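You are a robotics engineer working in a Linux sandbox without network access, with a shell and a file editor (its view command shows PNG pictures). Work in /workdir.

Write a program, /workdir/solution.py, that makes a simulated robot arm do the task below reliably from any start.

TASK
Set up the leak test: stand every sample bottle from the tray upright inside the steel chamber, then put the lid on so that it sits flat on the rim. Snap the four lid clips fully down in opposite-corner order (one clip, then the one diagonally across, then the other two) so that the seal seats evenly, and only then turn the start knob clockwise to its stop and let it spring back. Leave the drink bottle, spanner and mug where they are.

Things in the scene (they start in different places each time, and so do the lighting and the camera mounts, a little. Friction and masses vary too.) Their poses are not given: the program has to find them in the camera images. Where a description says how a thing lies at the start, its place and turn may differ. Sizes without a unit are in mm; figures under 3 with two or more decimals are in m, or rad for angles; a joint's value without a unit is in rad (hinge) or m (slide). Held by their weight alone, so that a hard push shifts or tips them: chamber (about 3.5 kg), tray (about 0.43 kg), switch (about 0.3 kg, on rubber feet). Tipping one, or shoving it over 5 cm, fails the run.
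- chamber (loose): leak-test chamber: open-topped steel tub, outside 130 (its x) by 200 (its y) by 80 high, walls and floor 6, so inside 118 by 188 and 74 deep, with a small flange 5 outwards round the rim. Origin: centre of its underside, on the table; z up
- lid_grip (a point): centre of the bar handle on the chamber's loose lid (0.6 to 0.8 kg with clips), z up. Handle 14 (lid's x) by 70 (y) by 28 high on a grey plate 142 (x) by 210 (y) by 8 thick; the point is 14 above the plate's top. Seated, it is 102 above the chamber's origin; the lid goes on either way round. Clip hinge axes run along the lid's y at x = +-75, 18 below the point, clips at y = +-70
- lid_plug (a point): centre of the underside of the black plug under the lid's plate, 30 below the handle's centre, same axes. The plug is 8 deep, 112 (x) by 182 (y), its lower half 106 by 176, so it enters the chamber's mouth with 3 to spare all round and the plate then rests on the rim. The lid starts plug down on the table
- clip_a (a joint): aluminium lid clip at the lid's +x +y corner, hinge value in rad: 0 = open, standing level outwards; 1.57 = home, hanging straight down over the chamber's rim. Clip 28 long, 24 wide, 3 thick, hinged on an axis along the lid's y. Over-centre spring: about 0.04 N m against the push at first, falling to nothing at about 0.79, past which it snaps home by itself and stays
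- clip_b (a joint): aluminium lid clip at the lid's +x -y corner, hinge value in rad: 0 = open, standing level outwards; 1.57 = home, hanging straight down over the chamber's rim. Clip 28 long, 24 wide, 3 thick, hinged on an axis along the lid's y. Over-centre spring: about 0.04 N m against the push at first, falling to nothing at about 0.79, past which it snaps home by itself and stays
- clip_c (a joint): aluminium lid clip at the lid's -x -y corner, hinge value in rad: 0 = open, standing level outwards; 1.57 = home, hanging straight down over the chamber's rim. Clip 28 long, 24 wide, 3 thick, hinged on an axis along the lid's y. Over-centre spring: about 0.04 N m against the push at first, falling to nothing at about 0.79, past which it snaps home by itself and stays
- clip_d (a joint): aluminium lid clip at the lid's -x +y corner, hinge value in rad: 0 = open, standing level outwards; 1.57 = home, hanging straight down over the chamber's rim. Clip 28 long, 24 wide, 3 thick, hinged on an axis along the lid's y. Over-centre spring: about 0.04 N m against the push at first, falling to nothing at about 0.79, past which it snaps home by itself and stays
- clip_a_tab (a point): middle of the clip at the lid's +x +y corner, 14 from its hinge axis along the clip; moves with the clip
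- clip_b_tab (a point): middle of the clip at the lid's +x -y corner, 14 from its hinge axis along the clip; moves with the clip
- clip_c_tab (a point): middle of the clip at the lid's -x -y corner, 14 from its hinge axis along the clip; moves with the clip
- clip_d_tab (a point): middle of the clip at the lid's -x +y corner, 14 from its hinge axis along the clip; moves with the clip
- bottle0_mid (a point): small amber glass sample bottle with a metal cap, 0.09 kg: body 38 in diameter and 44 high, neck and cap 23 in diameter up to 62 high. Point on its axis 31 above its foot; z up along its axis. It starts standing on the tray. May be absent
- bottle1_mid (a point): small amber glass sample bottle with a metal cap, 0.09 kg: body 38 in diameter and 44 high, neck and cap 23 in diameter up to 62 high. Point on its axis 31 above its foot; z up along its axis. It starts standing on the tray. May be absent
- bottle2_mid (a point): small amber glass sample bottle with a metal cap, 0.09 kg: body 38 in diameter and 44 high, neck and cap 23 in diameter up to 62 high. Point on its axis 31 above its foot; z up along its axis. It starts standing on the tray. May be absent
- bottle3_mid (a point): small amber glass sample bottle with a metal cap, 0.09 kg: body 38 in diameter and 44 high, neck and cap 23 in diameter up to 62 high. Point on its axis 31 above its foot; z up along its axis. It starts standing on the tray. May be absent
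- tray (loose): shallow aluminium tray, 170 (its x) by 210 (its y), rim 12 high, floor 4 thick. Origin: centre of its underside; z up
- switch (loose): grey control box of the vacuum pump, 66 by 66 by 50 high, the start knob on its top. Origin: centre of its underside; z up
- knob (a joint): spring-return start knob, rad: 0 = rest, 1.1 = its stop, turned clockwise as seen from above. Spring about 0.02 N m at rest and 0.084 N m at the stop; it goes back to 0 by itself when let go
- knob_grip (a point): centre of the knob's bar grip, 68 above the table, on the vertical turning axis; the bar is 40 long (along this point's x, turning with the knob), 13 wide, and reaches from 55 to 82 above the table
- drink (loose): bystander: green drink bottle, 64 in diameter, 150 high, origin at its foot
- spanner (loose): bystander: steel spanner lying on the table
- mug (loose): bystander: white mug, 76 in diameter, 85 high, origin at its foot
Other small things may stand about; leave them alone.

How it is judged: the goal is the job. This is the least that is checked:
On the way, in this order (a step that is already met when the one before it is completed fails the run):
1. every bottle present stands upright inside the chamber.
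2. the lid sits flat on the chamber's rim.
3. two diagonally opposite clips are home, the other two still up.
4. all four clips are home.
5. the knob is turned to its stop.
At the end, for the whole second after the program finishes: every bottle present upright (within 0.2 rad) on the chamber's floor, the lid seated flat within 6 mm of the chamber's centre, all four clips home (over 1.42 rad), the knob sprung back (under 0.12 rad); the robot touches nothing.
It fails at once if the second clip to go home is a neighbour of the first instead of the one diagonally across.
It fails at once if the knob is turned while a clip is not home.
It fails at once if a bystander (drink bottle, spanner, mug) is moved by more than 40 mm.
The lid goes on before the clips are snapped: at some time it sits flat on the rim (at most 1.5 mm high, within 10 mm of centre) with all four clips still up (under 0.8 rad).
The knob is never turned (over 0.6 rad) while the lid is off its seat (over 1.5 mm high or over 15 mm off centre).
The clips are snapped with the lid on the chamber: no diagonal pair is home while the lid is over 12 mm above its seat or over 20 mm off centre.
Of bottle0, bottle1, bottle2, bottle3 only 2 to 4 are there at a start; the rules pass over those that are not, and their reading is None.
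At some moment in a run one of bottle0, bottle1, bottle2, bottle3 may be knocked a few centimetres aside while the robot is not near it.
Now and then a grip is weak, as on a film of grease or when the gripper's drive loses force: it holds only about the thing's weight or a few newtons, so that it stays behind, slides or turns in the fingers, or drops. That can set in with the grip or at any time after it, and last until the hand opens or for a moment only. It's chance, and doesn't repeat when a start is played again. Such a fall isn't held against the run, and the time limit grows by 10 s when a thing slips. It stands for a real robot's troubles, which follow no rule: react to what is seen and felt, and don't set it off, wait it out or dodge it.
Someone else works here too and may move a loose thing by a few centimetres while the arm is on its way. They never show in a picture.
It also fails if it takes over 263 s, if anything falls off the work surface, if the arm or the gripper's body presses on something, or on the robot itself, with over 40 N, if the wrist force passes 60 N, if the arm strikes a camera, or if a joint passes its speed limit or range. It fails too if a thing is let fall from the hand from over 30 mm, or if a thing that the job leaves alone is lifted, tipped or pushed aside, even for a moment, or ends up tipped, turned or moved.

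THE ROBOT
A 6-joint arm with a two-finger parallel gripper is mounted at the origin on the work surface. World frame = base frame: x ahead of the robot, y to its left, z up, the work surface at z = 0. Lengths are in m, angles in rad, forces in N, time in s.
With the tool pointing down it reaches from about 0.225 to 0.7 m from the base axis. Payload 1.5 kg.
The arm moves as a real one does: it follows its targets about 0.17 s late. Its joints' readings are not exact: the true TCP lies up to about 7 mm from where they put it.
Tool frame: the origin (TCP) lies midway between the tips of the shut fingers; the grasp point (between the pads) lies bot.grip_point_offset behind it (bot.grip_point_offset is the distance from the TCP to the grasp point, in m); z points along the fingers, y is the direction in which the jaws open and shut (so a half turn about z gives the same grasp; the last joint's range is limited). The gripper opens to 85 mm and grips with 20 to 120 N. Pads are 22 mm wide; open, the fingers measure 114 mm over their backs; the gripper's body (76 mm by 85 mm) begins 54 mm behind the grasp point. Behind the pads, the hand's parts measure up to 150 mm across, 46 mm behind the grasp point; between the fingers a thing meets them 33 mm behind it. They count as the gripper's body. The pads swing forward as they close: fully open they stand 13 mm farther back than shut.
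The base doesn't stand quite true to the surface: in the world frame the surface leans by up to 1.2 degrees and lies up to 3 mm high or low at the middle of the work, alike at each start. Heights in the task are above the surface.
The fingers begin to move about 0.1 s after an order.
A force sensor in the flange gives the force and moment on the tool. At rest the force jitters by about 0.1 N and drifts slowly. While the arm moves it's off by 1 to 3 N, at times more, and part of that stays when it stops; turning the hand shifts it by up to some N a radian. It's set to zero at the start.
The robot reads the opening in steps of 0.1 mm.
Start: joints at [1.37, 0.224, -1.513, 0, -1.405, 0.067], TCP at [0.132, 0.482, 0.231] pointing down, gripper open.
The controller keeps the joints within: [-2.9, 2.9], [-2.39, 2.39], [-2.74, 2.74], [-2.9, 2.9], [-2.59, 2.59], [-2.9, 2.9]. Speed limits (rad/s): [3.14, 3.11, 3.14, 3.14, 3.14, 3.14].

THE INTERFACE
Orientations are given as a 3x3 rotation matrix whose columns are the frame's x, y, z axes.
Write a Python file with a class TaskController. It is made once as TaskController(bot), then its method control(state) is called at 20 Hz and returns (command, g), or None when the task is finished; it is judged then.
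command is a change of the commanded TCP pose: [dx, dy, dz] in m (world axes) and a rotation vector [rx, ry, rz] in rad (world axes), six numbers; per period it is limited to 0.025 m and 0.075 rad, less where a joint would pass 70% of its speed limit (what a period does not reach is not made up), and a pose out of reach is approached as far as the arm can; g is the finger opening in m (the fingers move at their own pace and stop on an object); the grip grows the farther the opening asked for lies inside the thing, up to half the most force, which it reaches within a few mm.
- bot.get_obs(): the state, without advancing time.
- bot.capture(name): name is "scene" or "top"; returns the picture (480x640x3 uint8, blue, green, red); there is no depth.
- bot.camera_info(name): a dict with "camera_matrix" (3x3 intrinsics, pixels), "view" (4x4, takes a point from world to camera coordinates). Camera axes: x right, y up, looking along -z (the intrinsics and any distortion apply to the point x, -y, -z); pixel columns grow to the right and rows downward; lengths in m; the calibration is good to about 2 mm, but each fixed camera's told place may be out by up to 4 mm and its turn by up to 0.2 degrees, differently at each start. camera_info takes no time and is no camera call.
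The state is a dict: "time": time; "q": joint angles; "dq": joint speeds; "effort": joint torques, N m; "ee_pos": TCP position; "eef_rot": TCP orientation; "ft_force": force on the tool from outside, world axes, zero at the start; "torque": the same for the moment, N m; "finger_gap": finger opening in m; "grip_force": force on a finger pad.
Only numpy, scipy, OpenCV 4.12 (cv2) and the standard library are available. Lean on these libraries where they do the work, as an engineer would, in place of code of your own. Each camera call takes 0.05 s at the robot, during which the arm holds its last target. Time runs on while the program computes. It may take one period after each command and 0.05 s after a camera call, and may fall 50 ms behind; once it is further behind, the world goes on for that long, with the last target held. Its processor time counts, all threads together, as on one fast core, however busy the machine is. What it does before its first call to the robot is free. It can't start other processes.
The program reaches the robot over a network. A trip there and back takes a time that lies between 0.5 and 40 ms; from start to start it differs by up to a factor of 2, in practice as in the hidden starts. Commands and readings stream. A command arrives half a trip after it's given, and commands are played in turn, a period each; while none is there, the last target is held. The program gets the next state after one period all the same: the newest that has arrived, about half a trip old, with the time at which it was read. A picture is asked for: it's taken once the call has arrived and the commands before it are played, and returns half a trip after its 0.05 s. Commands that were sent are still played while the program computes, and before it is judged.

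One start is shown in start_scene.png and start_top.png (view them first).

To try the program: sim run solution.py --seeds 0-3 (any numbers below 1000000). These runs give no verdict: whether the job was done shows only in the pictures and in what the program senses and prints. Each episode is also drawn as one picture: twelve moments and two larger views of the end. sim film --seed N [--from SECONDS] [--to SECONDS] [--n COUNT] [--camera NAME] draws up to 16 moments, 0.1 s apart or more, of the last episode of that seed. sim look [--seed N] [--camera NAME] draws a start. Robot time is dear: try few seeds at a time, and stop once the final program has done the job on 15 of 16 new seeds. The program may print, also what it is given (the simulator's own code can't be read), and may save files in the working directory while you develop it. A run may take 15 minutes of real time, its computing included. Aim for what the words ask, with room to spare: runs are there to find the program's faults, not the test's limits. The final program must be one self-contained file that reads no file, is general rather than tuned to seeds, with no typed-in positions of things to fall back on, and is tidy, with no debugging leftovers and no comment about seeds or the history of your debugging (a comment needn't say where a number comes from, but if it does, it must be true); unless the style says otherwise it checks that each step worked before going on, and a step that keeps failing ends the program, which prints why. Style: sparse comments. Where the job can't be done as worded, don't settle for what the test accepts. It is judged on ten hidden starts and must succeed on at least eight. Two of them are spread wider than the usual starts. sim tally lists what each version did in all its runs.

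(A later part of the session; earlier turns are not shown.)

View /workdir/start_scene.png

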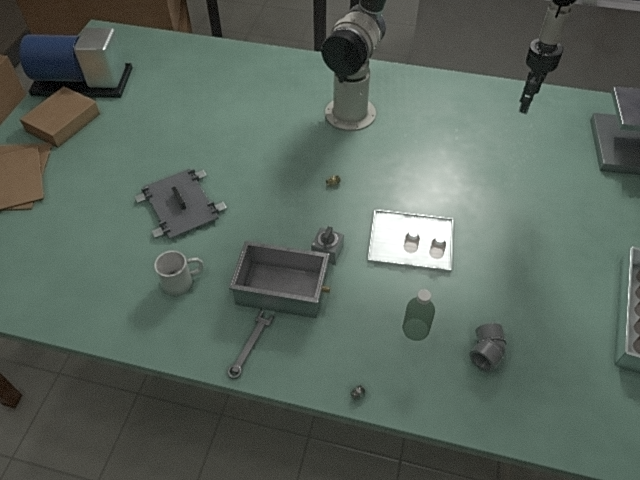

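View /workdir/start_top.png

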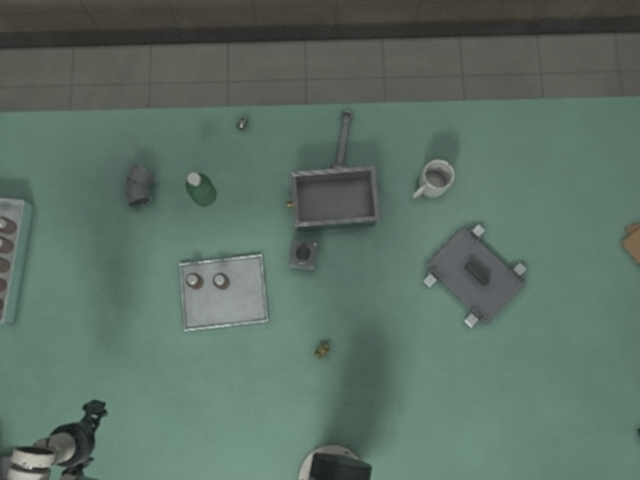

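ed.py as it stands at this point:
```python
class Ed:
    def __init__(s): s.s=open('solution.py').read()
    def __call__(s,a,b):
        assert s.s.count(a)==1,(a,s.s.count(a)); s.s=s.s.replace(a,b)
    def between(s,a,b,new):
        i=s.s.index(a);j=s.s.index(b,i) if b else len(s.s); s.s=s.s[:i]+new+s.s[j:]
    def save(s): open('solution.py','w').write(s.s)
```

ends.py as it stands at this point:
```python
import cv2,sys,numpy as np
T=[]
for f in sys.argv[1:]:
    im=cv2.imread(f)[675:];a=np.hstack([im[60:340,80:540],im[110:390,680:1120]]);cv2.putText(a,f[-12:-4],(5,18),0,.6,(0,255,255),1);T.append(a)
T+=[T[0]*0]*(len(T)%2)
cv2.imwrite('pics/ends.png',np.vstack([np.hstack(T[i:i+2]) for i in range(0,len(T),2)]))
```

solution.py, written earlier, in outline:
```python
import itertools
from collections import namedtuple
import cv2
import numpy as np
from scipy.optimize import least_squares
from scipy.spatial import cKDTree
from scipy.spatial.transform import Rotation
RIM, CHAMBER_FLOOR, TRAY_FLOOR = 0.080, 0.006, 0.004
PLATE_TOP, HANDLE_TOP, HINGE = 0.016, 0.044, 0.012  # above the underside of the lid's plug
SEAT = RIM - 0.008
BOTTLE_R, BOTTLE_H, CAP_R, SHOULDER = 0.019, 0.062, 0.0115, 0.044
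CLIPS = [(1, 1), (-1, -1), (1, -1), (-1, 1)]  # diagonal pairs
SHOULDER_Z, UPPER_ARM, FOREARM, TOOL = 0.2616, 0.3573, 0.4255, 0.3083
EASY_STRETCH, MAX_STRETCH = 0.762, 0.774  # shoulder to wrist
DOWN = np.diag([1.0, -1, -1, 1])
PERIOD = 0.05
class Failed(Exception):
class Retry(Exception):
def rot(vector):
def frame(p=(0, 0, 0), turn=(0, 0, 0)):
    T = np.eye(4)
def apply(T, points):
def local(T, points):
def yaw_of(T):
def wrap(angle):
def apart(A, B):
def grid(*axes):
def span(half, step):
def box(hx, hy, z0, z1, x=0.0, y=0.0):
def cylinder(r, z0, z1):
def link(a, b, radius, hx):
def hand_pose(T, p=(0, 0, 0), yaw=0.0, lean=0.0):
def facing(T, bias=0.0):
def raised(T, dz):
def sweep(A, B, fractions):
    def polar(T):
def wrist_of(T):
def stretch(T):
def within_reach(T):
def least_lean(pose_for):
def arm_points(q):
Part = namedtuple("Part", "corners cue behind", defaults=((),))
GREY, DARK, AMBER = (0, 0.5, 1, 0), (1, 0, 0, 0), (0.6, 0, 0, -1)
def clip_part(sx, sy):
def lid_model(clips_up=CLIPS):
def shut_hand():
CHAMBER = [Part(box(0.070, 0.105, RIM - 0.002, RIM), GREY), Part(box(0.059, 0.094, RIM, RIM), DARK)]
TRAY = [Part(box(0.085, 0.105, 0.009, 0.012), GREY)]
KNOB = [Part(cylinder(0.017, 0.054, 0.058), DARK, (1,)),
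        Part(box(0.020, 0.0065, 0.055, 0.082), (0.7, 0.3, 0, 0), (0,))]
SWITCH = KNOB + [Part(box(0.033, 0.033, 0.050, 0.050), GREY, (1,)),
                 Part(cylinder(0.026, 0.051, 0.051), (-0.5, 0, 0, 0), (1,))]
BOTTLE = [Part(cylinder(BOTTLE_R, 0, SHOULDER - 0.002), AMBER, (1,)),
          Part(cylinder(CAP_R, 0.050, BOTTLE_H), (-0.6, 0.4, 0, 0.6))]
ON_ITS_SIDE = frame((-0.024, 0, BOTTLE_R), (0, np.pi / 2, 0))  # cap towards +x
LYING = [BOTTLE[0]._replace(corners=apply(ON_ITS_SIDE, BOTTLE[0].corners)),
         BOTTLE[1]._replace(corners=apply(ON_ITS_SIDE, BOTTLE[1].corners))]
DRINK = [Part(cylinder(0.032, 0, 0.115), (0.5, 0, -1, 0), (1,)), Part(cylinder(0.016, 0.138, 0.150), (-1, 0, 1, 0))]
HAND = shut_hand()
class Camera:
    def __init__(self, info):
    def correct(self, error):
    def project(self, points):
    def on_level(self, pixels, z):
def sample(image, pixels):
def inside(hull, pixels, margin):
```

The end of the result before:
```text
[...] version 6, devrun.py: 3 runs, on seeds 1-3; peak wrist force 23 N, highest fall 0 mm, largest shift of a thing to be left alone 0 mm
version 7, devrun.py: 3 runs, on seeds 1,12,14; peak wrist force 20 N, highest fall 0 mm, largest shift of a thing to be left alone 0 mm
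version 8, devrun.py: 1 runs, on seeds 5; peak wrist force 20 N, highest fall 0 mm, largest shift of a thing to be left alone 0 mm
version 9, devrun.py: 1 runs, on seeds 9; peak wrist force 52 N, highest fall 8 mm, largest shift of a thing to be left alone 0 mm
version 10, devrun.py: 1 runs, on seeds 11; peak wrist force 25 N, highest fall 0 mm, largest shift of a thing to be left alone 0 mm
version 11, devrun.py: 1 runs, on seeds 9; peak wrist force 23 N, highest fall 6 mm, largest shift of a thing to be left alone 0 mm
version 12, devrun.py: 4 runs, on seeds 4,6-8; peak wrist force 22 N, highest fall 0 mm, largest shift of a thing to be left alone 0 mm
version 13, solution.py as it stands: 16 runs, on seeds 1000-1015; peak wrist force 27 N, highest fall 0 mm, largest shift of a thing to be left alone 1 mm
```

```bash
cd /workdir; cat > sh.py <<'E'
import subprocess,re,cv2,numpy as np
txt=''.join(open(f).read() for f in('f1.txt','f2.txt','f3.txt'));T=[]
for s,t in re.findall(r'seed (\d+): ran \(([\d.]+)',txt):
    o=subprocess.run(f'sim film --seed {s} --from 0 --to {float(t)-.3} --n 4 --camera top',shell=True,capture_output=True,text=True).stdout
    im=cv2.imread(o.split()[-1]).astype('f4')
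    g=lambda x:(lambda l:cv2.GaussianBlur(l,(0,0),.8)-cv2.GaussianBlur(l,(0,0),4))(np.log(x.mean(2)+10))
    d=(g(im[450:,600:])-g(im[:450,:600]))[80:360,90:500]
    a=np.clip(128+700*d,0,255).astype('u1');cv2.putText(a,s,(4,16),0,.6,0,2);T.append(a)
cv2.imwrite('pics/o.png',np.vstack([np.hstack(T[i:i+4]) for i in range(0,16,4)]))
E
python3 sh.py
```

View /workdir/pics/o.png

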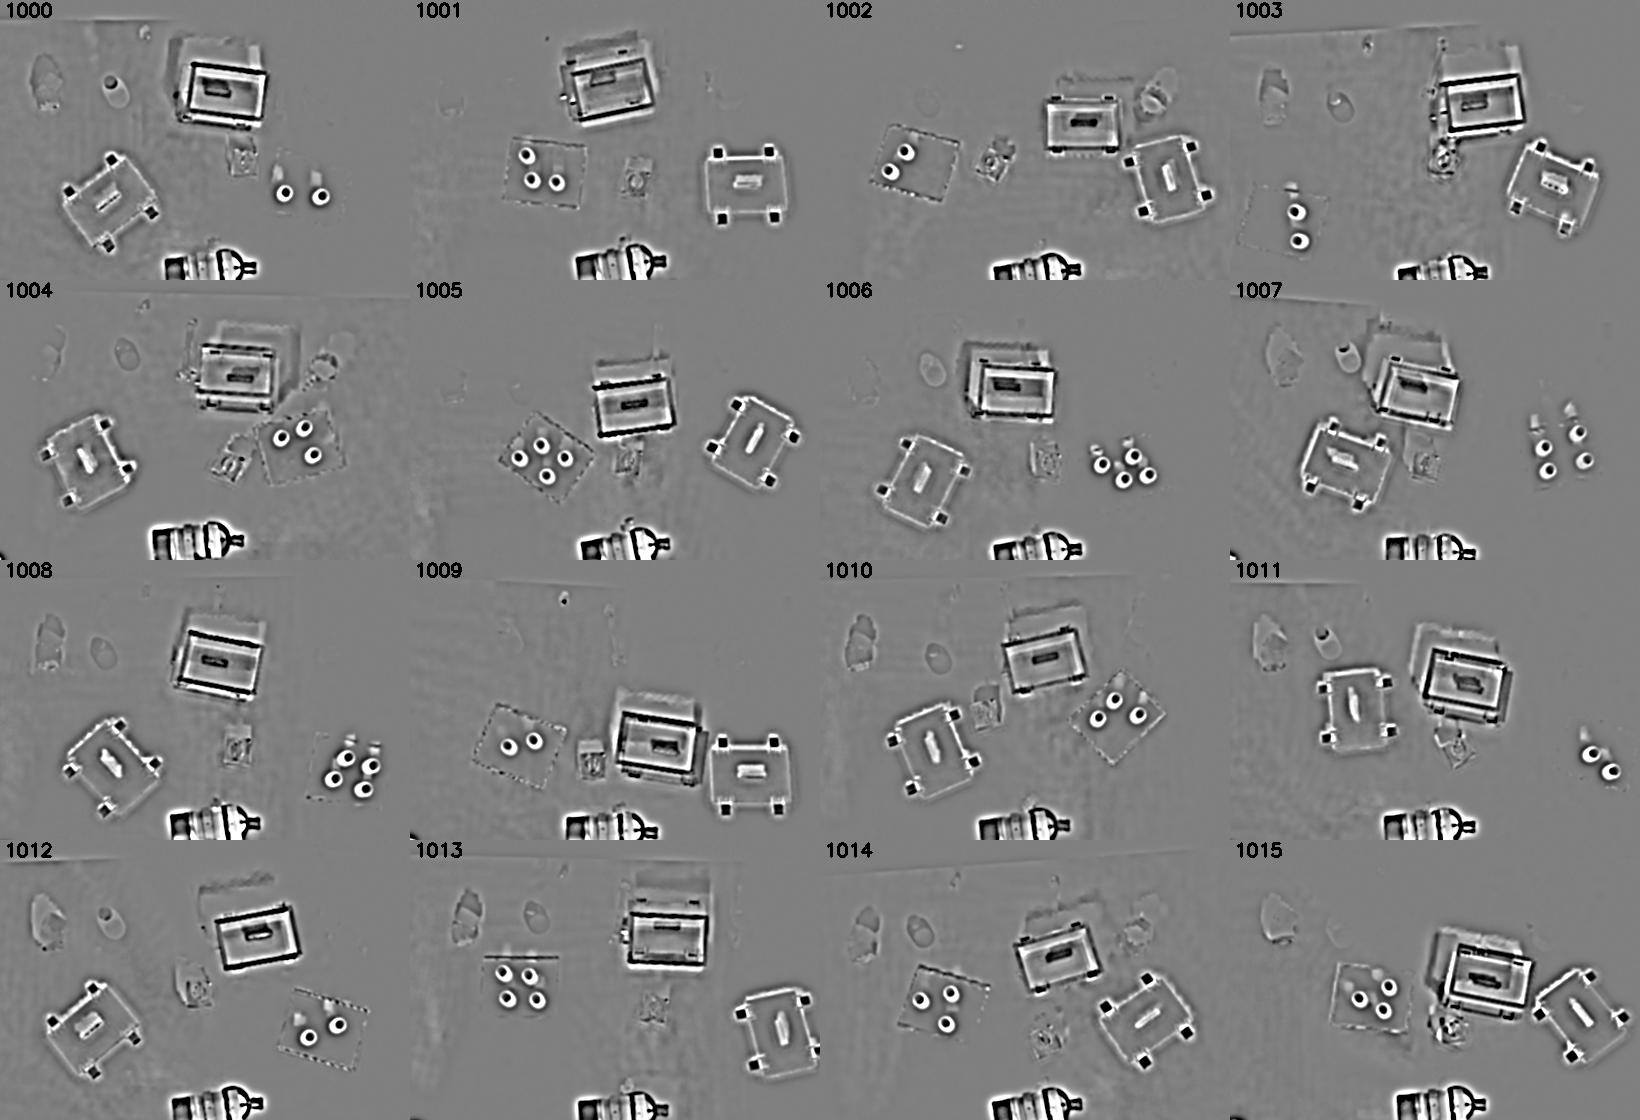

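```bash
cd /workdir; cat f1.txt f3.txt | awk '/^seed 10(03|15): /{p=1} /^seed 10(0[^3]|1[^5])/{p=0} p' | grep -e "^seed.*ran" -e clip -e knob -e seat; python3 - <<'E'
import subprocess,cv2,numpy as np
R=[]
for s,ts,c in((1003,(82.6,96.6,110.8,124),(1,1)),(1015,(99,112.3,125.3,138),0)):
    row=[]
    for t in (1,)+ts:
        o=subprocess.run(f'sim film --seed {s} --from {t-.3} --to {t} --n 4 --camera top',shell=True,capture_output=True,text=True).stdout
        im=cv2.imread(o.split()[-1])[450:,600:];x,y=(305,240) if s==1003 else (312,268)
        a=cv2.resize((255*(im[y-45:y+30,x-37:x+38]/255)**.6).astype('u1'),None,fx=5,fy=5,interpolation=cv2.INTER_CUBIC);cv2.drawMarker(a,(187,225),(0,0,255),0,200);cv2.putText(a,f'{s} {t}',(4,18),0,.6,(0,255,255),1);row.append(a)
    R.append(np.hstack(row))
cv2.imwrite('pics/o.png',np.vstack(R))
E
```

View /workdir/pics/o.png

```text
seed 1003: ran (124.89 s, 2.83 s of it while the program computed)
      74.9 s  the lid rests +0.0 mm from its seat
      81.2 s  lid handle +0.1 mm from its seated height
      83.0 s  seat the lid: ok
      89.6 s  clip pushed back with 2.0 N
      95.4 s  clip pushed back with 2.6 N
      97.3 s  snap a diagonal pair of clips: ok
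     103.9 s  clip pushed back with 1.8 N
     109.7 s  clip pushed back with 2.6 N
     111.5 s  snap a diagonal pair of clips: ok
     120.2 s  knob turned 1.12 rad, torque jump 0.10 N m
     123.2 s  turn the knob: ok
seed 1015: ran (138.41 s, 2.12 s of it while the program computed)
      91.4 s  the lid rests -0.0 mm from its seat
      97.6 s  lid handle +0.1 mm from its seated height
      99.1 s  seat the lid: ok
     105.2 s  clip pushed back with 1.8 N
     111.0 s  clip pushed back with 2.1 N
     112.6 s  snap a diagonal pair of clips: ok
     118.8 s  clip pushed back with 2.5 N
     124.6 s  clip pushed back with 3.7 N
     126.2 s  snap a diagonal pair of clips: ok
     134.3 s  knob turned 1.10 rad, torque jump 0.07 N m
     136.9 s  turn the knob: ok
```

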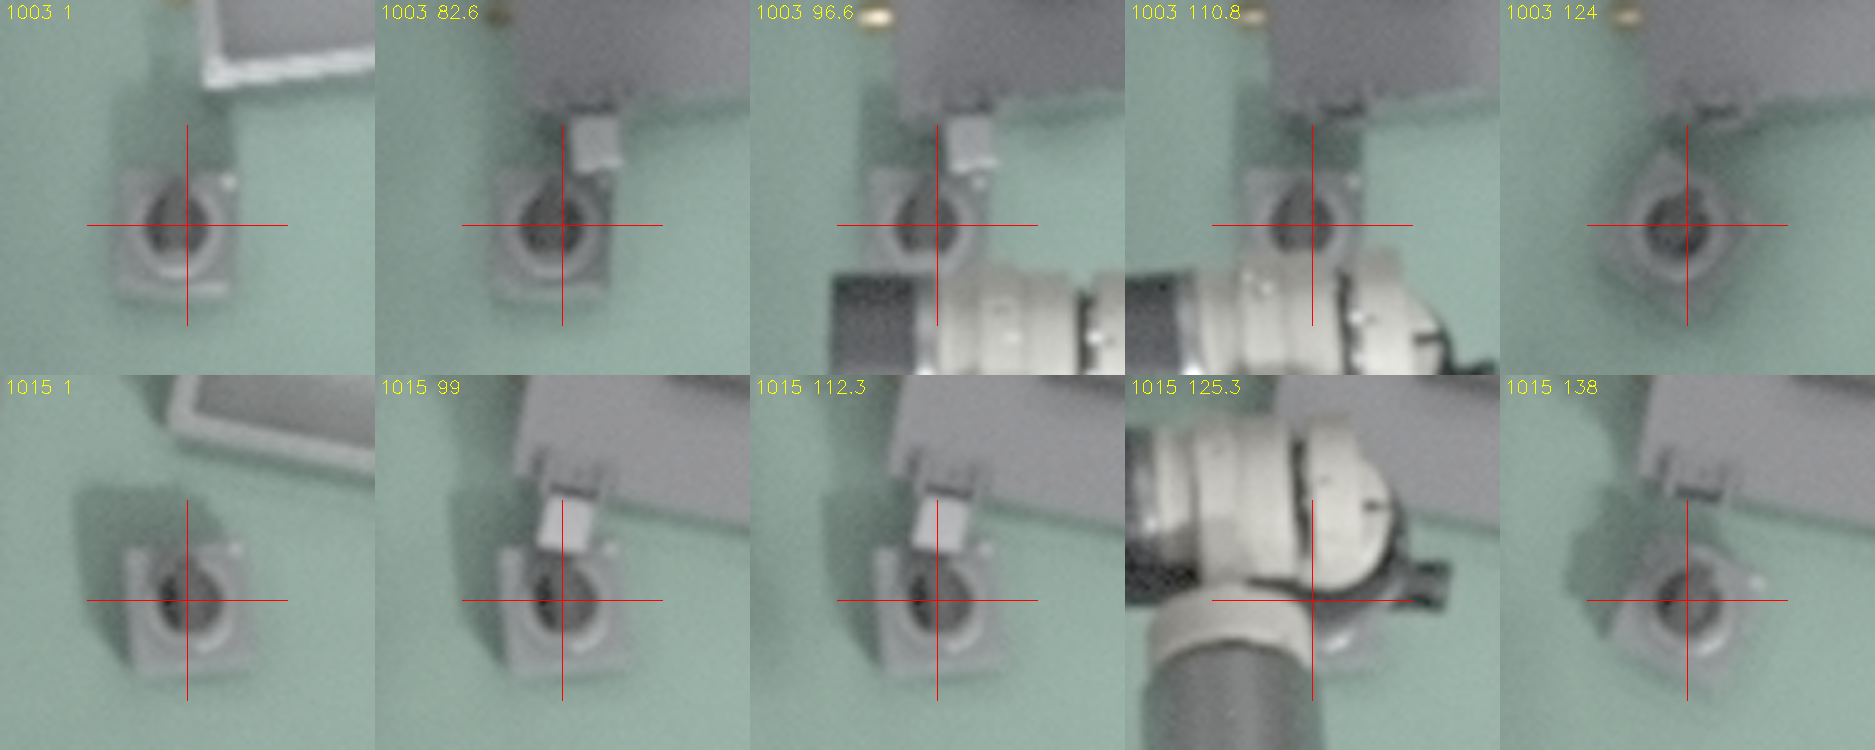

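```bash
cd /workdir; python3 - <<'E'
import subprocess,cv2,numpy as np
R=[]
for s,t0,(x,y) in((1003,120.2,(318,222)),(1015,134.3,(326,192))):
    row=[]
    for t in t0+np.array([-4.5,-.1,.35,.7,1.0,1.3,1.8]):
        o=subprocess.run(f'sim film --seed {s} --from {t-.3:.2f} --to {t:.2f} --n 4 --camera scene',shell=True,capture_output=True,text=True).stdout
        im=cv2.imread(o.split()[-1])[450:,600:]
        a=cv2.resize((255*(im[y-35:y+30,x-27:x+27]/255)**.55).astype('u1'),None,fx=5,fy=5,interpolation=cv2.INTER_CUBIC);cv2.putText(a,f'{s} {t:.1f}',(4,18),0,.6,(0,255,255),1);row.append(a)
    R.append(np.hstack(row))
cv2.imwrite('pics/o.png',np.vstack(R))
E
```

View /workdir/pics/o.png

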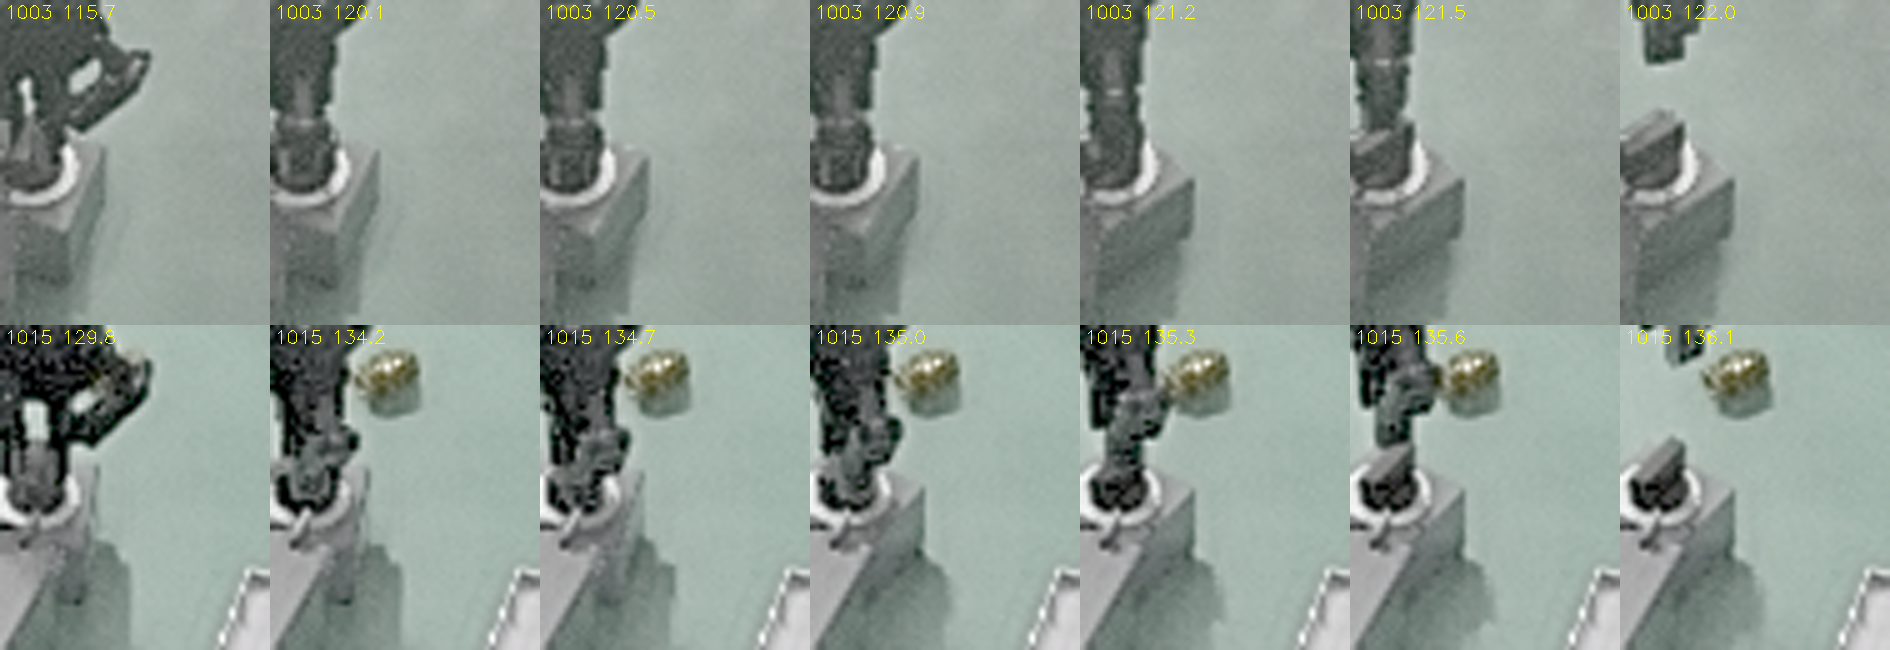

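```bash
cd /workdir; python3 - <<'E'
from ed import Ed
r=Ed()
r("""        yield from arm.fingers(gap)
        yield from arm.rise(0.05, 0.08)
""","""        yield from arm.fingers(gap)
        if gap < 0.046:  # too narrow for the bar to swing through: make way for its return
            yield from arm.move(start)
            yield from arm.wait(0.2)
        yield from arm.rise(0.05, 0.08)
""")
r.save()
E
sim run solution.py --seeds 1003 | grep -v -e "clip pushed" -e ": ok"; sim run solution.py --seeds 2000-2003 | tee g1.txt | grep -v -e "clip pushed" -e ": ok" -e drawn;  python3 ends.py $(ls -t pics/film_*_1003.png | head -1) pics/film_*_200[0-3].png
```

View /workdir/pics/ends.png

```text
seed 1003: ran (125.81 s, 2.59 s of it while the program computed)
  peaks (forces smoothed over 0.04 s; joint_speed as a share of its limit): {'wrist_N': 21.24, 'joint_speed': 0.41}; upsets: ['chamber was moved 34 mm at 9.1 s', 'bottle2 knocked at 9.8 s']
  printed:
       0.0 s  found 2 sample bottles
      11.1 s  the chamber has moved 34 mm
      21.7 s  calibrated, largest misfit 1.5 sigma
      74.4 s  the lid rests +0.1 mm from its seat
      80.7 s  lid handle +0.1 mm from its seated height
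     119.7 s  knob turned 1.11 rad, torque jump 0.08 N m
     124.1 s  done
seed 1003 drawn, picture: /workdir/pics/film_51_1003.png
1 run
seed 2000: ran (121.16 s, 1.77 s of it while the program computed)
  peaks (forces smoothed over 0.04 s; joint_speed as a share of its limit): {'wrist_N': 16.32, 'joint_speed': 0.42}; upsets: ['chamber was moved 18 mm at 8.7 s', 'bottle1 knocked at 55.9 s']
  printed:
       0.0 s  found 2 sample bottles
      10.5 s  the chamber has moved 18 mm
      21.2 s  calibrated, largest misfit 2.0 sigma
      72.1 s  the lid rests +0.0 mm from its seat
      78.5 s  lid handle -0.0 mm from its seated height
     116.7 s  knob turned 1.12 rad, torque jump 0.12 N m
     119.7 s  done
seed 2001: ran (138.64 s, 1.41 s of it while the program computed)
  peaks (forces smoothed over 0.04 s; joint_speed as a share of its limit): {'wrist_N': 24.35, 'joint_speed': 0.42}
  printed:
       0.0 s  found 3 sample bottles
      19.0 s  calibrated, largest misfit 1.1 sigma
      88.9 s  the lid rests +0.2 mm from its seat
      95.2 s  lid handle -0.1 mm from its seated height
     134.3 s  knob turned 1.12 rad, torque jump 0.10 N m
     137.2 s  done
seed 2002: ran (159.94 s, 2.67 s of it while the program computed)
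  peaks (forces smoothed over 0.04 s; joint_speed as a share of its limit): {'wrist_N': 15.78, 'joint_speed': 0.43}
  printed:
       0.0 s  found 4 sample bottles
      19.9 s  calibrated, largest misfit 1.5 sigma
      43.3 s  weak grip (4 N), gripping again
      62.2 s  weak grip (4 N), gripping again
     110.3 s  the lid rests +0.1 mm from its seat
     116.8 s  lid handle +0.1 mm from its seated height
     154.8 s  knob turned 1.12 rad, torque jump 0.06 N m
     158.0 s  done
seed 2003: ran (151.34 s, 1.83 s of it while the program computed)
  peaks (forces smoothed over 0.04 s; joint_speed as a share of its limit): {'wrist_N': 24.31, 'joint_speed': 0.51}
  printed:
       0.0 s  found 4 sample bottles
      19.2 s  calibrated, largest misfit 1.7 sigma
     103.2 s  the lid rests +0.0 mm from its seat
     109.5 s  lid handle -0.2 mm from its seated height
     146.8 s  knob turned 1.13 rad, torque jump 0.09 N m
     149.6 s  done
4 run
```

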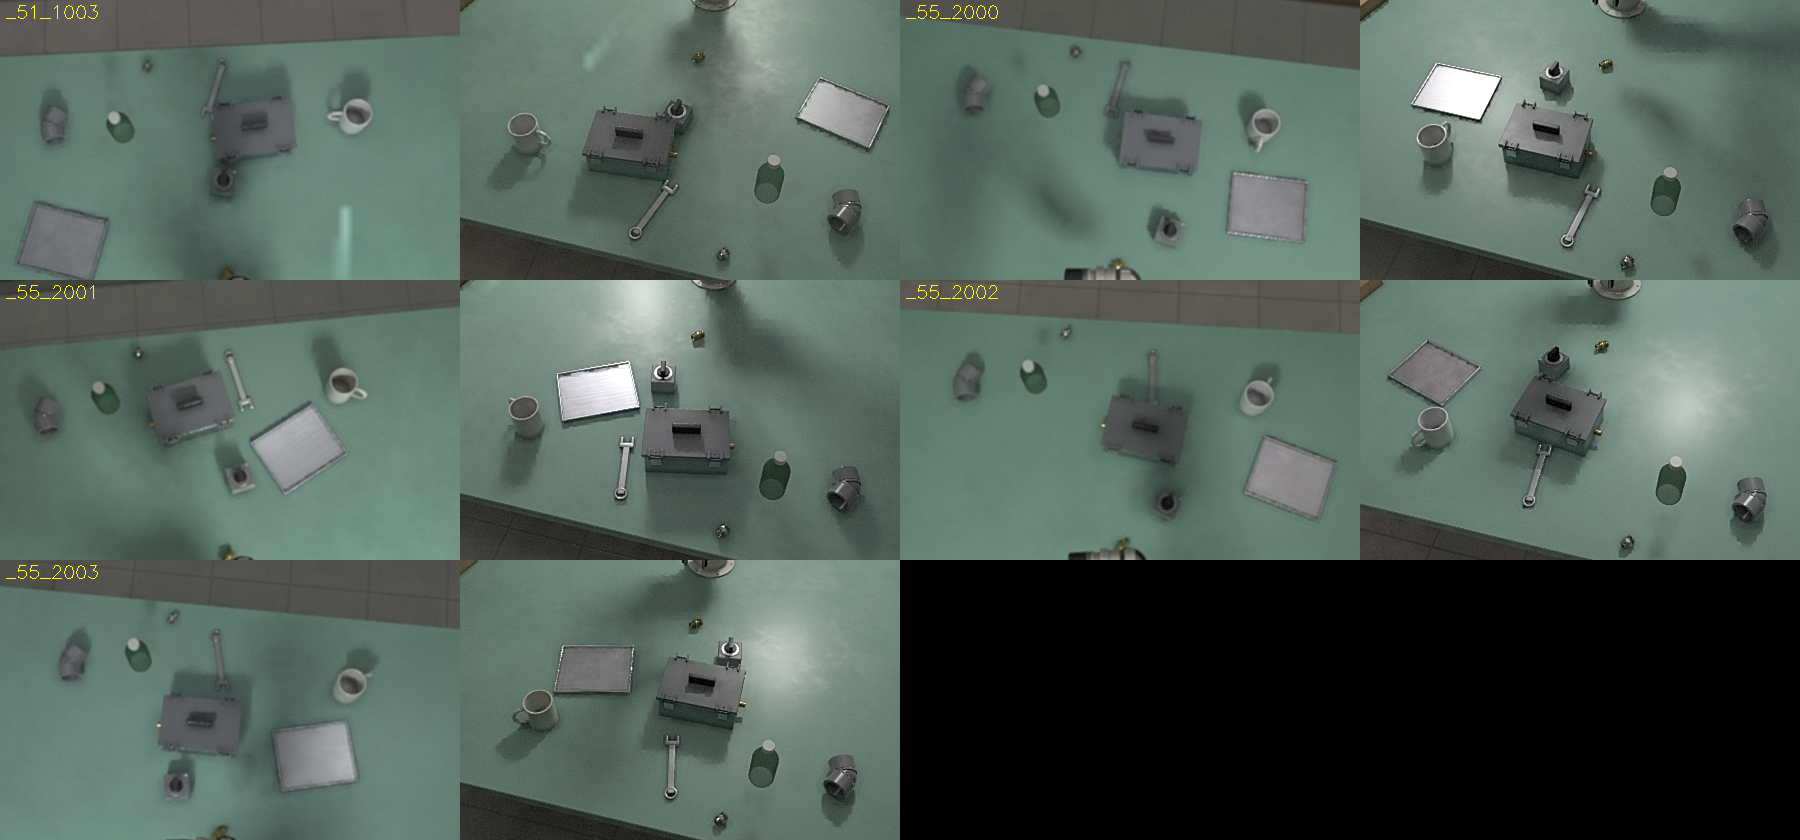

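```bash
cd /workdir; for s in 2004-2007 2008-2011 2012-2015; do sim run solution.py --seeds $s | tee -a g2.txt | grep -v -e "clip pushed" -e ": ok" -e drawn -e calibrated -e printed; done; python3 ends.py pics/film_*_200[4-9].png pics/film_*_201[0-5].png; cat g?.txt | grep "clip pushed" | awk '{print $7}' | sort -n | sed -n '1p;$p;$='; cat g?.txt | grep -c "chamber was moved"; cat g?.txt | grep -c knocked; sim tally | tail -1
```

View /workdir/pics/ends.png

```text
seed 2004: ran (159.5 s, 3.22 s of it while the program computed)
  peaks (forces smoothed over 0.04 s; joint_speed as a share of its limit): {'wrist_N': 15.69, 'joint_speed': 0.4}; upsets: ['chamber was moved 35 mm at 7.4 s', 'bottle0 knocked at 37.8 s']
       0.0 s  found 4 sample bottles
       9.4 s  the chamber has moved 35 mm
      42.2 s  load a bottle: a bottle seems to have moved
     110.2 s  the lid rests -0.0 mm from its seat
     116.5 s  lid handle +0.1 mm from its seated height
     154.8 s  knob turned 1.13 rad, torque jump 0.09 N m
     157.8 s  done
seed 2005: ran (149.27 s, 5.98 s of it while the program computed)
  peaks (forces smoothed over 0.04 s; joint_speed as a share of its limit): {'wrist_N': 14.71, 'joint_speed': 0.42}; upsets: ['chamber was moved 27 mm at 8.6 s', 'bottle1 knocked at 28.3 s']
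       0.0 s  found 3 sample bottles
      10.2 s  the chamber has moved 28 mm
      81.0 s  seat the lid: it slipped out of the fingers
     100.1 s  the lid rests +0.2 mm from its seat
     106.3 s  lid handle +0.1 mm from its seated height
     144.9 s  knob turned 1.13 rad, torque jump 0.06 N m
     147.8 s  done
seed 2006: ran (28.52 s, 1.44 s of it while the program computed)
  peaks (forces smoothed over 0.04 s; joint_speed as a share of its limit): {'wrist_N': 10.51, 'joint_speed': 0.41}; upsets: ['chamber was moved 24 mm at 8.2 s']
       0.0 s  found 3 sample bottles
       9.9 s  the chamber has moved 24 mm
      27.0 s  giving up: cannot see every sample bottle
seed 2007: ran (135.53 s, 2.17 s of it while the program computed)
  peaks (forces smoothed over 0.04 s; joint_speed as a share of its limit): {'wrist_N': 17.29, 'joint_speed': 0.52}; upsets: ['chamber was moved 34 mm at 7.4 s', 'bottle1 knocked at 35.2 s']
       0.0 s  found 3 sample bottles
       9.1 s  the chamber has moved 33 mm
      85.6 s  the lid rests +0.0 mm from its seat
      91.8 s  lid handle +0.1 mm from its seated height
     130.7 s  knob turned 1.11 rad, torque jump 0.08 N m
     133.8 s  done
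4 run
seed 2008: ran (131.58 s, 1.1 s of it while the program computed)
  peaks (forces smoothed over 0.04 s; joint_speed as a share of its limit): {'wrist_N': 15.21, 'joint_speed': 0.39}; upsets: ['bottle0 knocked at 10.0 s']
       0.0 s  found 3 sample bottles
      84.9 s  the lid rests +0.1 mm from its seat
      91.0 s  lid handle +0.5 mm from its seated height
     127.2 s  knob turned 1.15 rad, torque jump 0.06 N m
     130.1 s  done
seed 2009: ran (138.1 s, 1.76 s of it while the program computed)
  peaks (forces smoothed over 0.04 s; joint_speed as a share of its limit): {'wrist_N': 13.74, 'joint_speed': 0.39}; upsets: ['chamber was moved 31 mm at 8.0 s', 'bottle2 knocked at 42.6 s']
       0.0 s  found 3 sample bottles
       9.9 s  the chamber has moved 31 mm
      89.2 s  the lid rests +0.4 mm from its seat
      95.5 s  lid handle +0.2 mm from its seated height
     132.4 s  knob turned 1.10 rad, torque jump 0.11 N m
     136.6 s  done
seed 2010: ran (137.52 s, 1.34 s of it while the program computed)
  peaks (forces smoothed over 0.04 s; joint_speed as a share of its limit): {'wrist_N': 15.84, 'joint_speed': 0.43}; upsets: ['bottle0 knocked at 26.4 s']
       0.0 s  found 3 sample bottles
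      88.3 s  the lid rests +0.2 mm from its seat
      94.6 s  lid handle +0.1 mm from its seated height
     133.2 s  knob turned 1.13 rad, torque jump 0.09 N m
     136.0 s  done
seed 2011: ran (118.23 s, 1.49 s of it while the program computed)
  peaks (forces smoothed over 0.04 s; joint_speed as a share of its limit): {'wrist_N': 21.62, 'joint_speed': 0.5}; upsets: ['chamber was moved 30 mm at 8.8 s', 'bottle1 knocked at 40.6 s']
       0.0 s  found 2 sample bottles
      10.3 s  the chamber has moved 29 mm
      69.5 s  the lid rests +0.0 mm from its seat
      75.9 s  lid handle -0.2 mm from its seated height
     114.0 s  knob turned 1.11 rad, torque jump 0.09 N m
     116.8 s  done
4 run
seed 2012: ran (133.94 s, 1.96 s of it while the program computed)
  peaks (forces smoothed over 0.04 s; joint_speed as a share of its limit): {'wrist_N': 21.02, 'joint_speed': 0.45}; upsets: ['bottle3 knocked at 53.5 s']
       0.0 s  found 3 sample bottles
      85.4 s  the lid rests +0.1 mm from its seat
      91.7 s  lid handle +0.1 mm from its seated height
     129.2 s  knob turned 1.12 rad, torque jump 0.14 N m
     132.2 s  done
seed 2013: ran (146.26 s, 2.12 s of it while the program computed)
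  peaks (forces smoothed over 0.04 s; joint_speed as a share of its limit): {'wrist_N': 18.7, 'joint_speed': 0.4}; upsets: ['chamber was moved 24 mm at 8.2 s', 'bottle3 knocked at 37.5 s']
       0.0 s  found 3 sample bottles
      10.2 s  the chamber has moved 25 mm
      61.0 s  weak grip (5 N), gripping again
      61.9 s  weak grip (7 N), gripping again
      65.1 s  load a bottle: the grip stays weak
      97.4 s  the lid rests +0.0 mm from its seat
     103.6 s  lid handle +0.1 mm from its seated height
     140.5 s  knob turned 1.11 rad, torque jump 0.10 N m
     144.8 s  done
seed 2014: ran (133.7 s, 2.66 s of it while the program computed)
  peaks (forces smoothed over 0.04 s; joint_speed as a share of its limit): {'wrist_N': 17.76, 'joint_speed': 0.48}; upsets: ['chamber was moved 28 mm at 3.8 s', 'bottle3 knocked at 52.9 s']
       0.0 s  found 3 sample bottles
       9.5 s  the chamber has moved 28 mm
      78.3 s  the lid has slipped in the fingers
      84.5 s  the lid rests +1.6 mm from its seat
      90.7 s  lid handle +0.2 mm from its seated height
     127.7 s  knob turned 1.10 rad, torque jump 0.07 N m
     131.8 s  done
seed 2015: ran (136.47 s, 1.58 s of it while the program computed)
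  peaks (forces smoothed over 0.04 s; joint_speed as a share of its limit): {'wrist_N': 20.13, 'joint_speed': 0.43}; upsets: ['chamber was moved 31 mm at 7.6 s']
       0.0 s  found 3 sample bottles
       9.3 s  the chamber has moved 31 mm
      87.3 s  the lid rests +0.0 mm from its seat
      93.7 s  lid handle +0.1 mm from its seated height
     132.2 s  knob turned 1.11 rad, torque jump 0.09 N m
     135.0 s  done
4 run
1.7
3.5
60
10
11
version 14, solution.py as it stands: 17 runs, on seeds 1003,2000-2015; peak wrist force 24 N, highest fall 0 mm, largest shift of a thing to be left alone 2 mm
```

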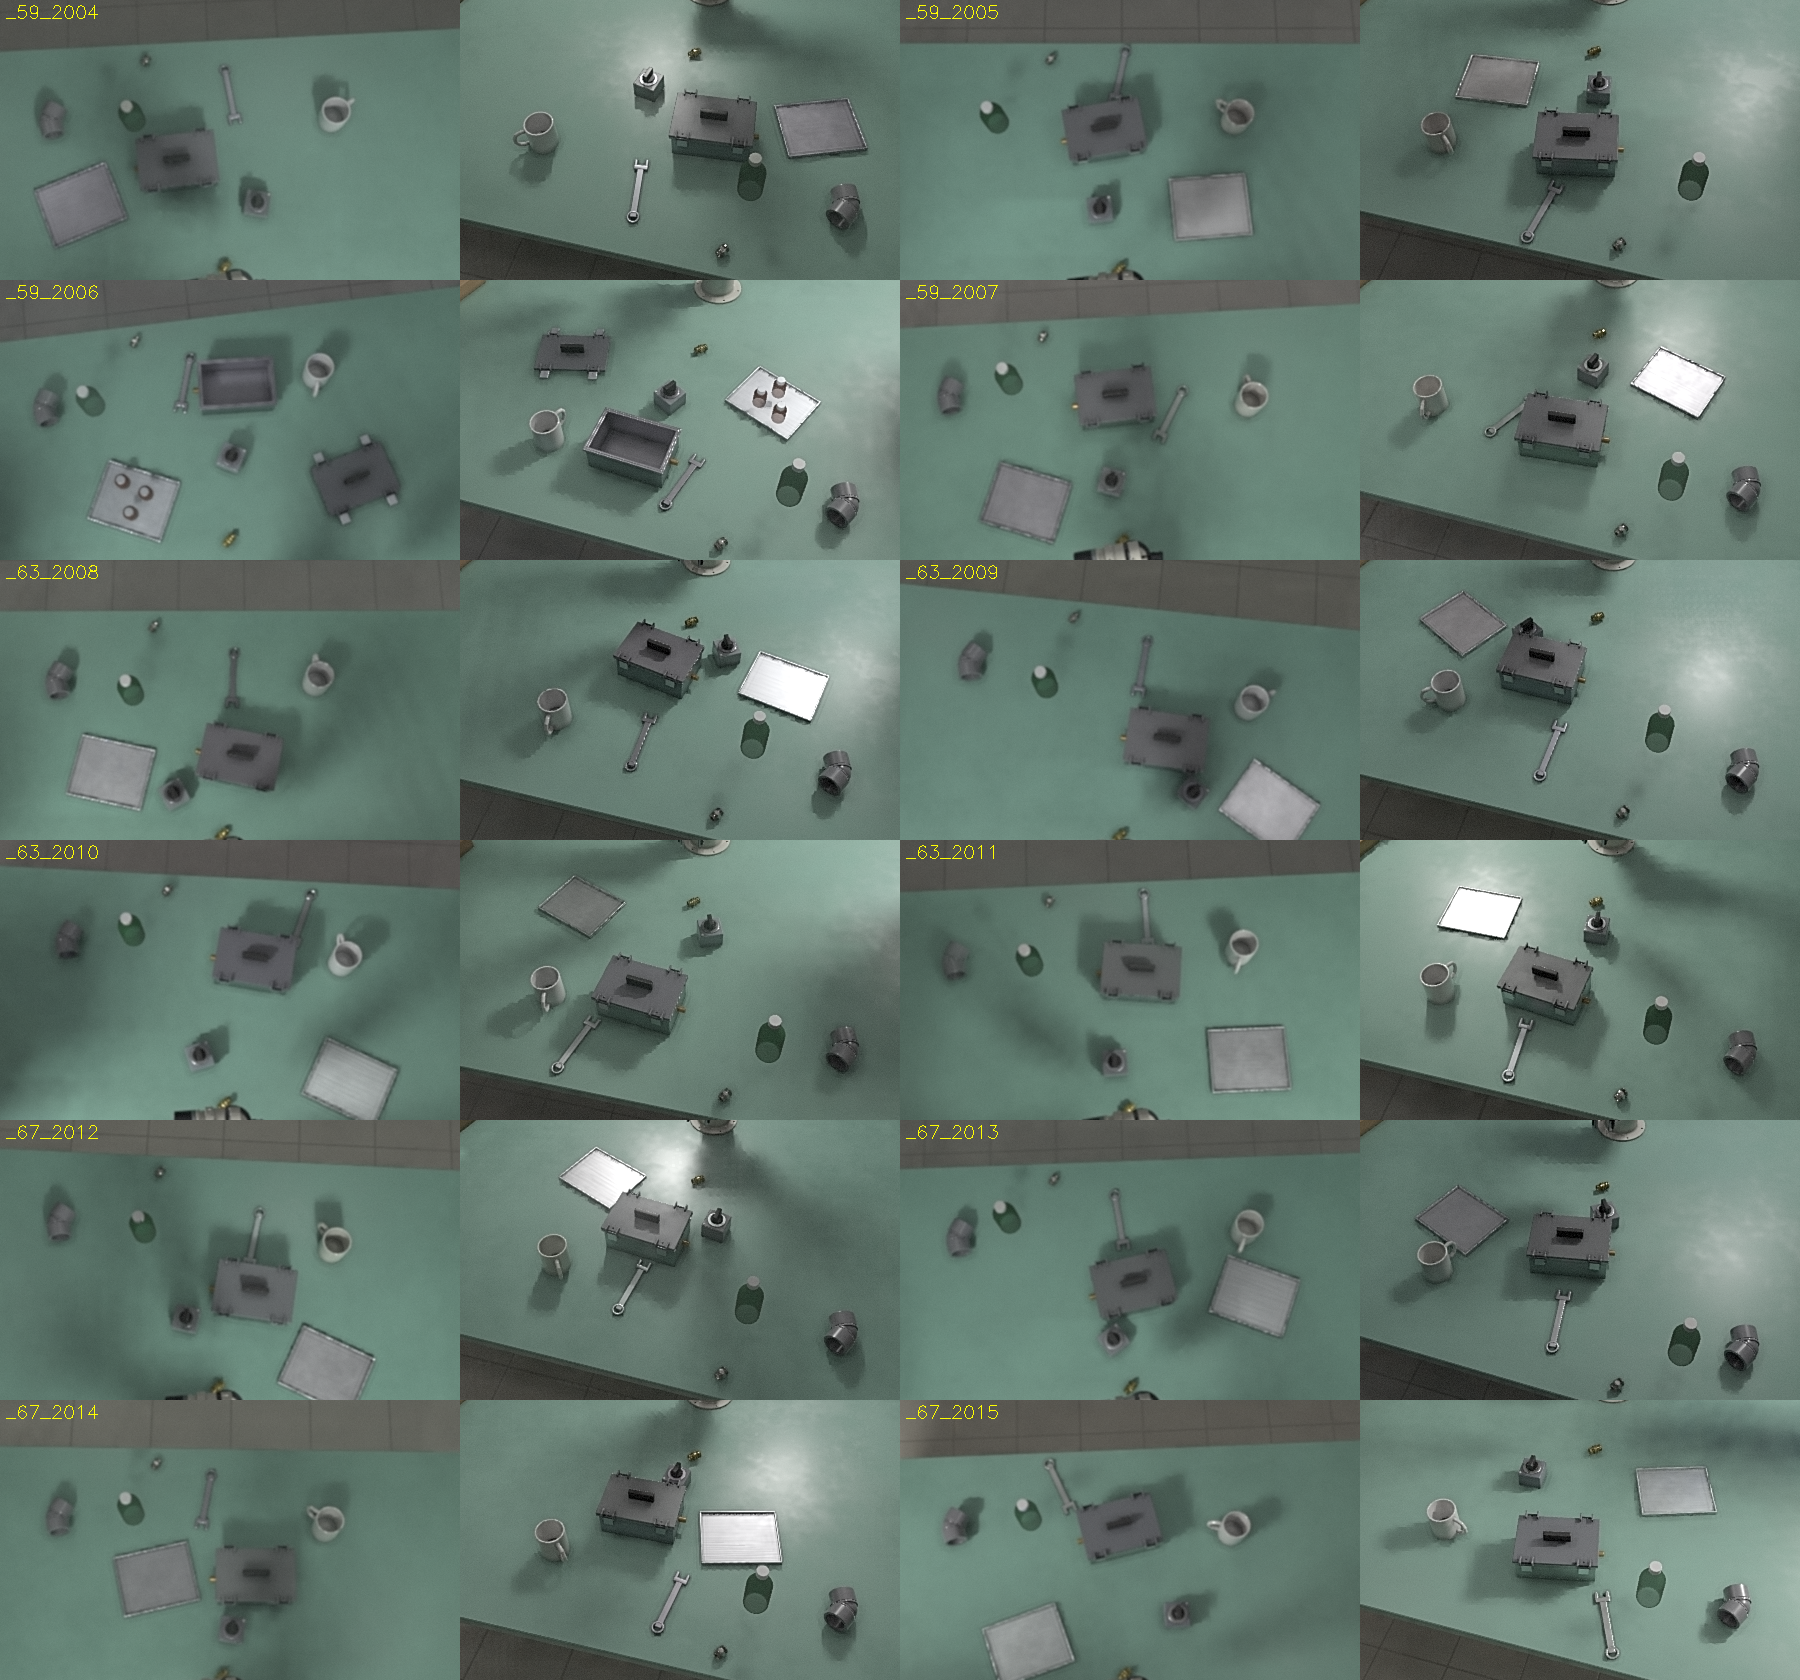

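```bash
cd /workdir; sim look --seed 2006 --camera top; python3 - <<'E'
import cv2,numpy as np,subprocess,pickle
from solution import *
from scipy.ndimage import maximum_filter
def peaks(im,box):
    P=Picture(None,im);t=cv2.GaussianBlur(P.amber,(0,0),3)-np.median(P.amber[P.green>.12]);x0,x1,y0,y1=box;u=t[y0:y1,x0:x1]
    y,x=np.nonzero((u==maximum_filter(u,15)));o=np.argsort(-u[y,x])[:4];return [(int(x[i]+x0),int(y[i]+y0),round(float(u[y[i],x[i]]),3)) for i in o],round(float(np.median(u)),3)
im=cv2.imread('pics/look_2006.png');print(im.shape)
im=cv2.resize(im,(640,480),interpolation=cv2.INTER_AREA);print('start',peaks(im,(200,255,262,312)))
for t in(22.3,24.5,27):
    o=subprocess.run(f'sim film --seed 2006 --from {t-.3} --to {t} --n 4 --camera top',shell=True,capture_output=True,text=True).stdout
    print(t,peaks(cv2.resize(cv2.imread(o.split()[-1])[450:,600:],(640,480)),(200,255,262,312)))
print('other start',peaks(pickle.load(open('data/d00.pkl','rb'))['img']['top'][0],(212,278,196,255)))
E
grep -n -i -e "seed" -e "open(" -e pickle solution.py; rm -rf shots runs devrun.py __pycache__; sim tally | tail -1
```

```text
picture: /workdir/pics/look_2.png
version 14, solution.py as it stands: 17 runs, on seeds 1003,2000-2015; peak wrist force 24 N, highest fall 0 mm, largest shift of a thing to be left alone 2 mm
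[ WARN:0@0.429] global loadsave.cpp:275 findDecoder imread_('pics/look_2006.png'): can't open/read file: check file path/integrity
Traceback (most recent call last):
  File "<stdin>", line 7, in <module>
AttributeError: 'NoneType' object has no attribute 'shape'
```

```bash
cd /workdir; python3 - <<'E'
import cv2,numpy as np,subprocess,pickle
from solution import *
from scipy.ndimage import maximum_filter
def peaks(im,box):
    P=Picture(None,im);t=cv2.GaussianBlur(P.amber,(0,0),3)-np.median(P.amber[P.green>.12]);x0,x1,y0,y1=box;u=t[y0:y1,x0:x1]
    y,x=np.nonzero((u==maximum_filter(u,15)));o=np.argsort(-u[y,x])[:4];return [(int(x[i]+x0),int(y[i]+y0),round(float(u[y[i],x[i]]),3)) for i in o],round(float(np.median(u)),3)
im=cv2.imread('pics/look_2.png');print(im.shape)
im=cv2.resize(im,(640,480),interpolation=cv2.INTER_AREA);print('start',peaks(im,(195,260,262,328)))
for t in(22.3,24.5,27):
    o=subprocess.run(f'sim film --seed 2006 --from {t-.3} --to {t} --n 4 --camera top',shell=True,capture_output=True,text=True).stdout
    print(t,peaks(cv2.resize(cv2.imread(o.split()[-1])[450:,600:],(640,480)),(195,260,262,328)))
print('other start',peaks(pickle.load(open('data/d00.pkl','rb'))['img']['top'][0],(212,278,196,255)))
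E
rm -rf __pycache__
```

```text
(480, 640, 3)
start ([(212, 286, 0.06), (237, 298, 0.046), (221, 320, 0.046), (259, 265, 0.001)], -0.026)
22.3 ([(219, 281, 0.039), (227, 315, 0.032), (243, 294, 0.031), (259, 262, 0.001)], -0.027)
24.5 ([(219, 281, 0.041), (243, 294, 0.031), (227, 315, 0.031), (259, 262, 0.002)], -0.027)
27 ([(218, 282, 0.039), (243, 294, 0.032), (227, 315, 0.031), (259, 262, 0.001)], -0.027)
other start ([(240, 209, 0.081), (225, 235, 0.075), (249, 247, 0.068), (266, 229, 0.066)], 0.001)
```

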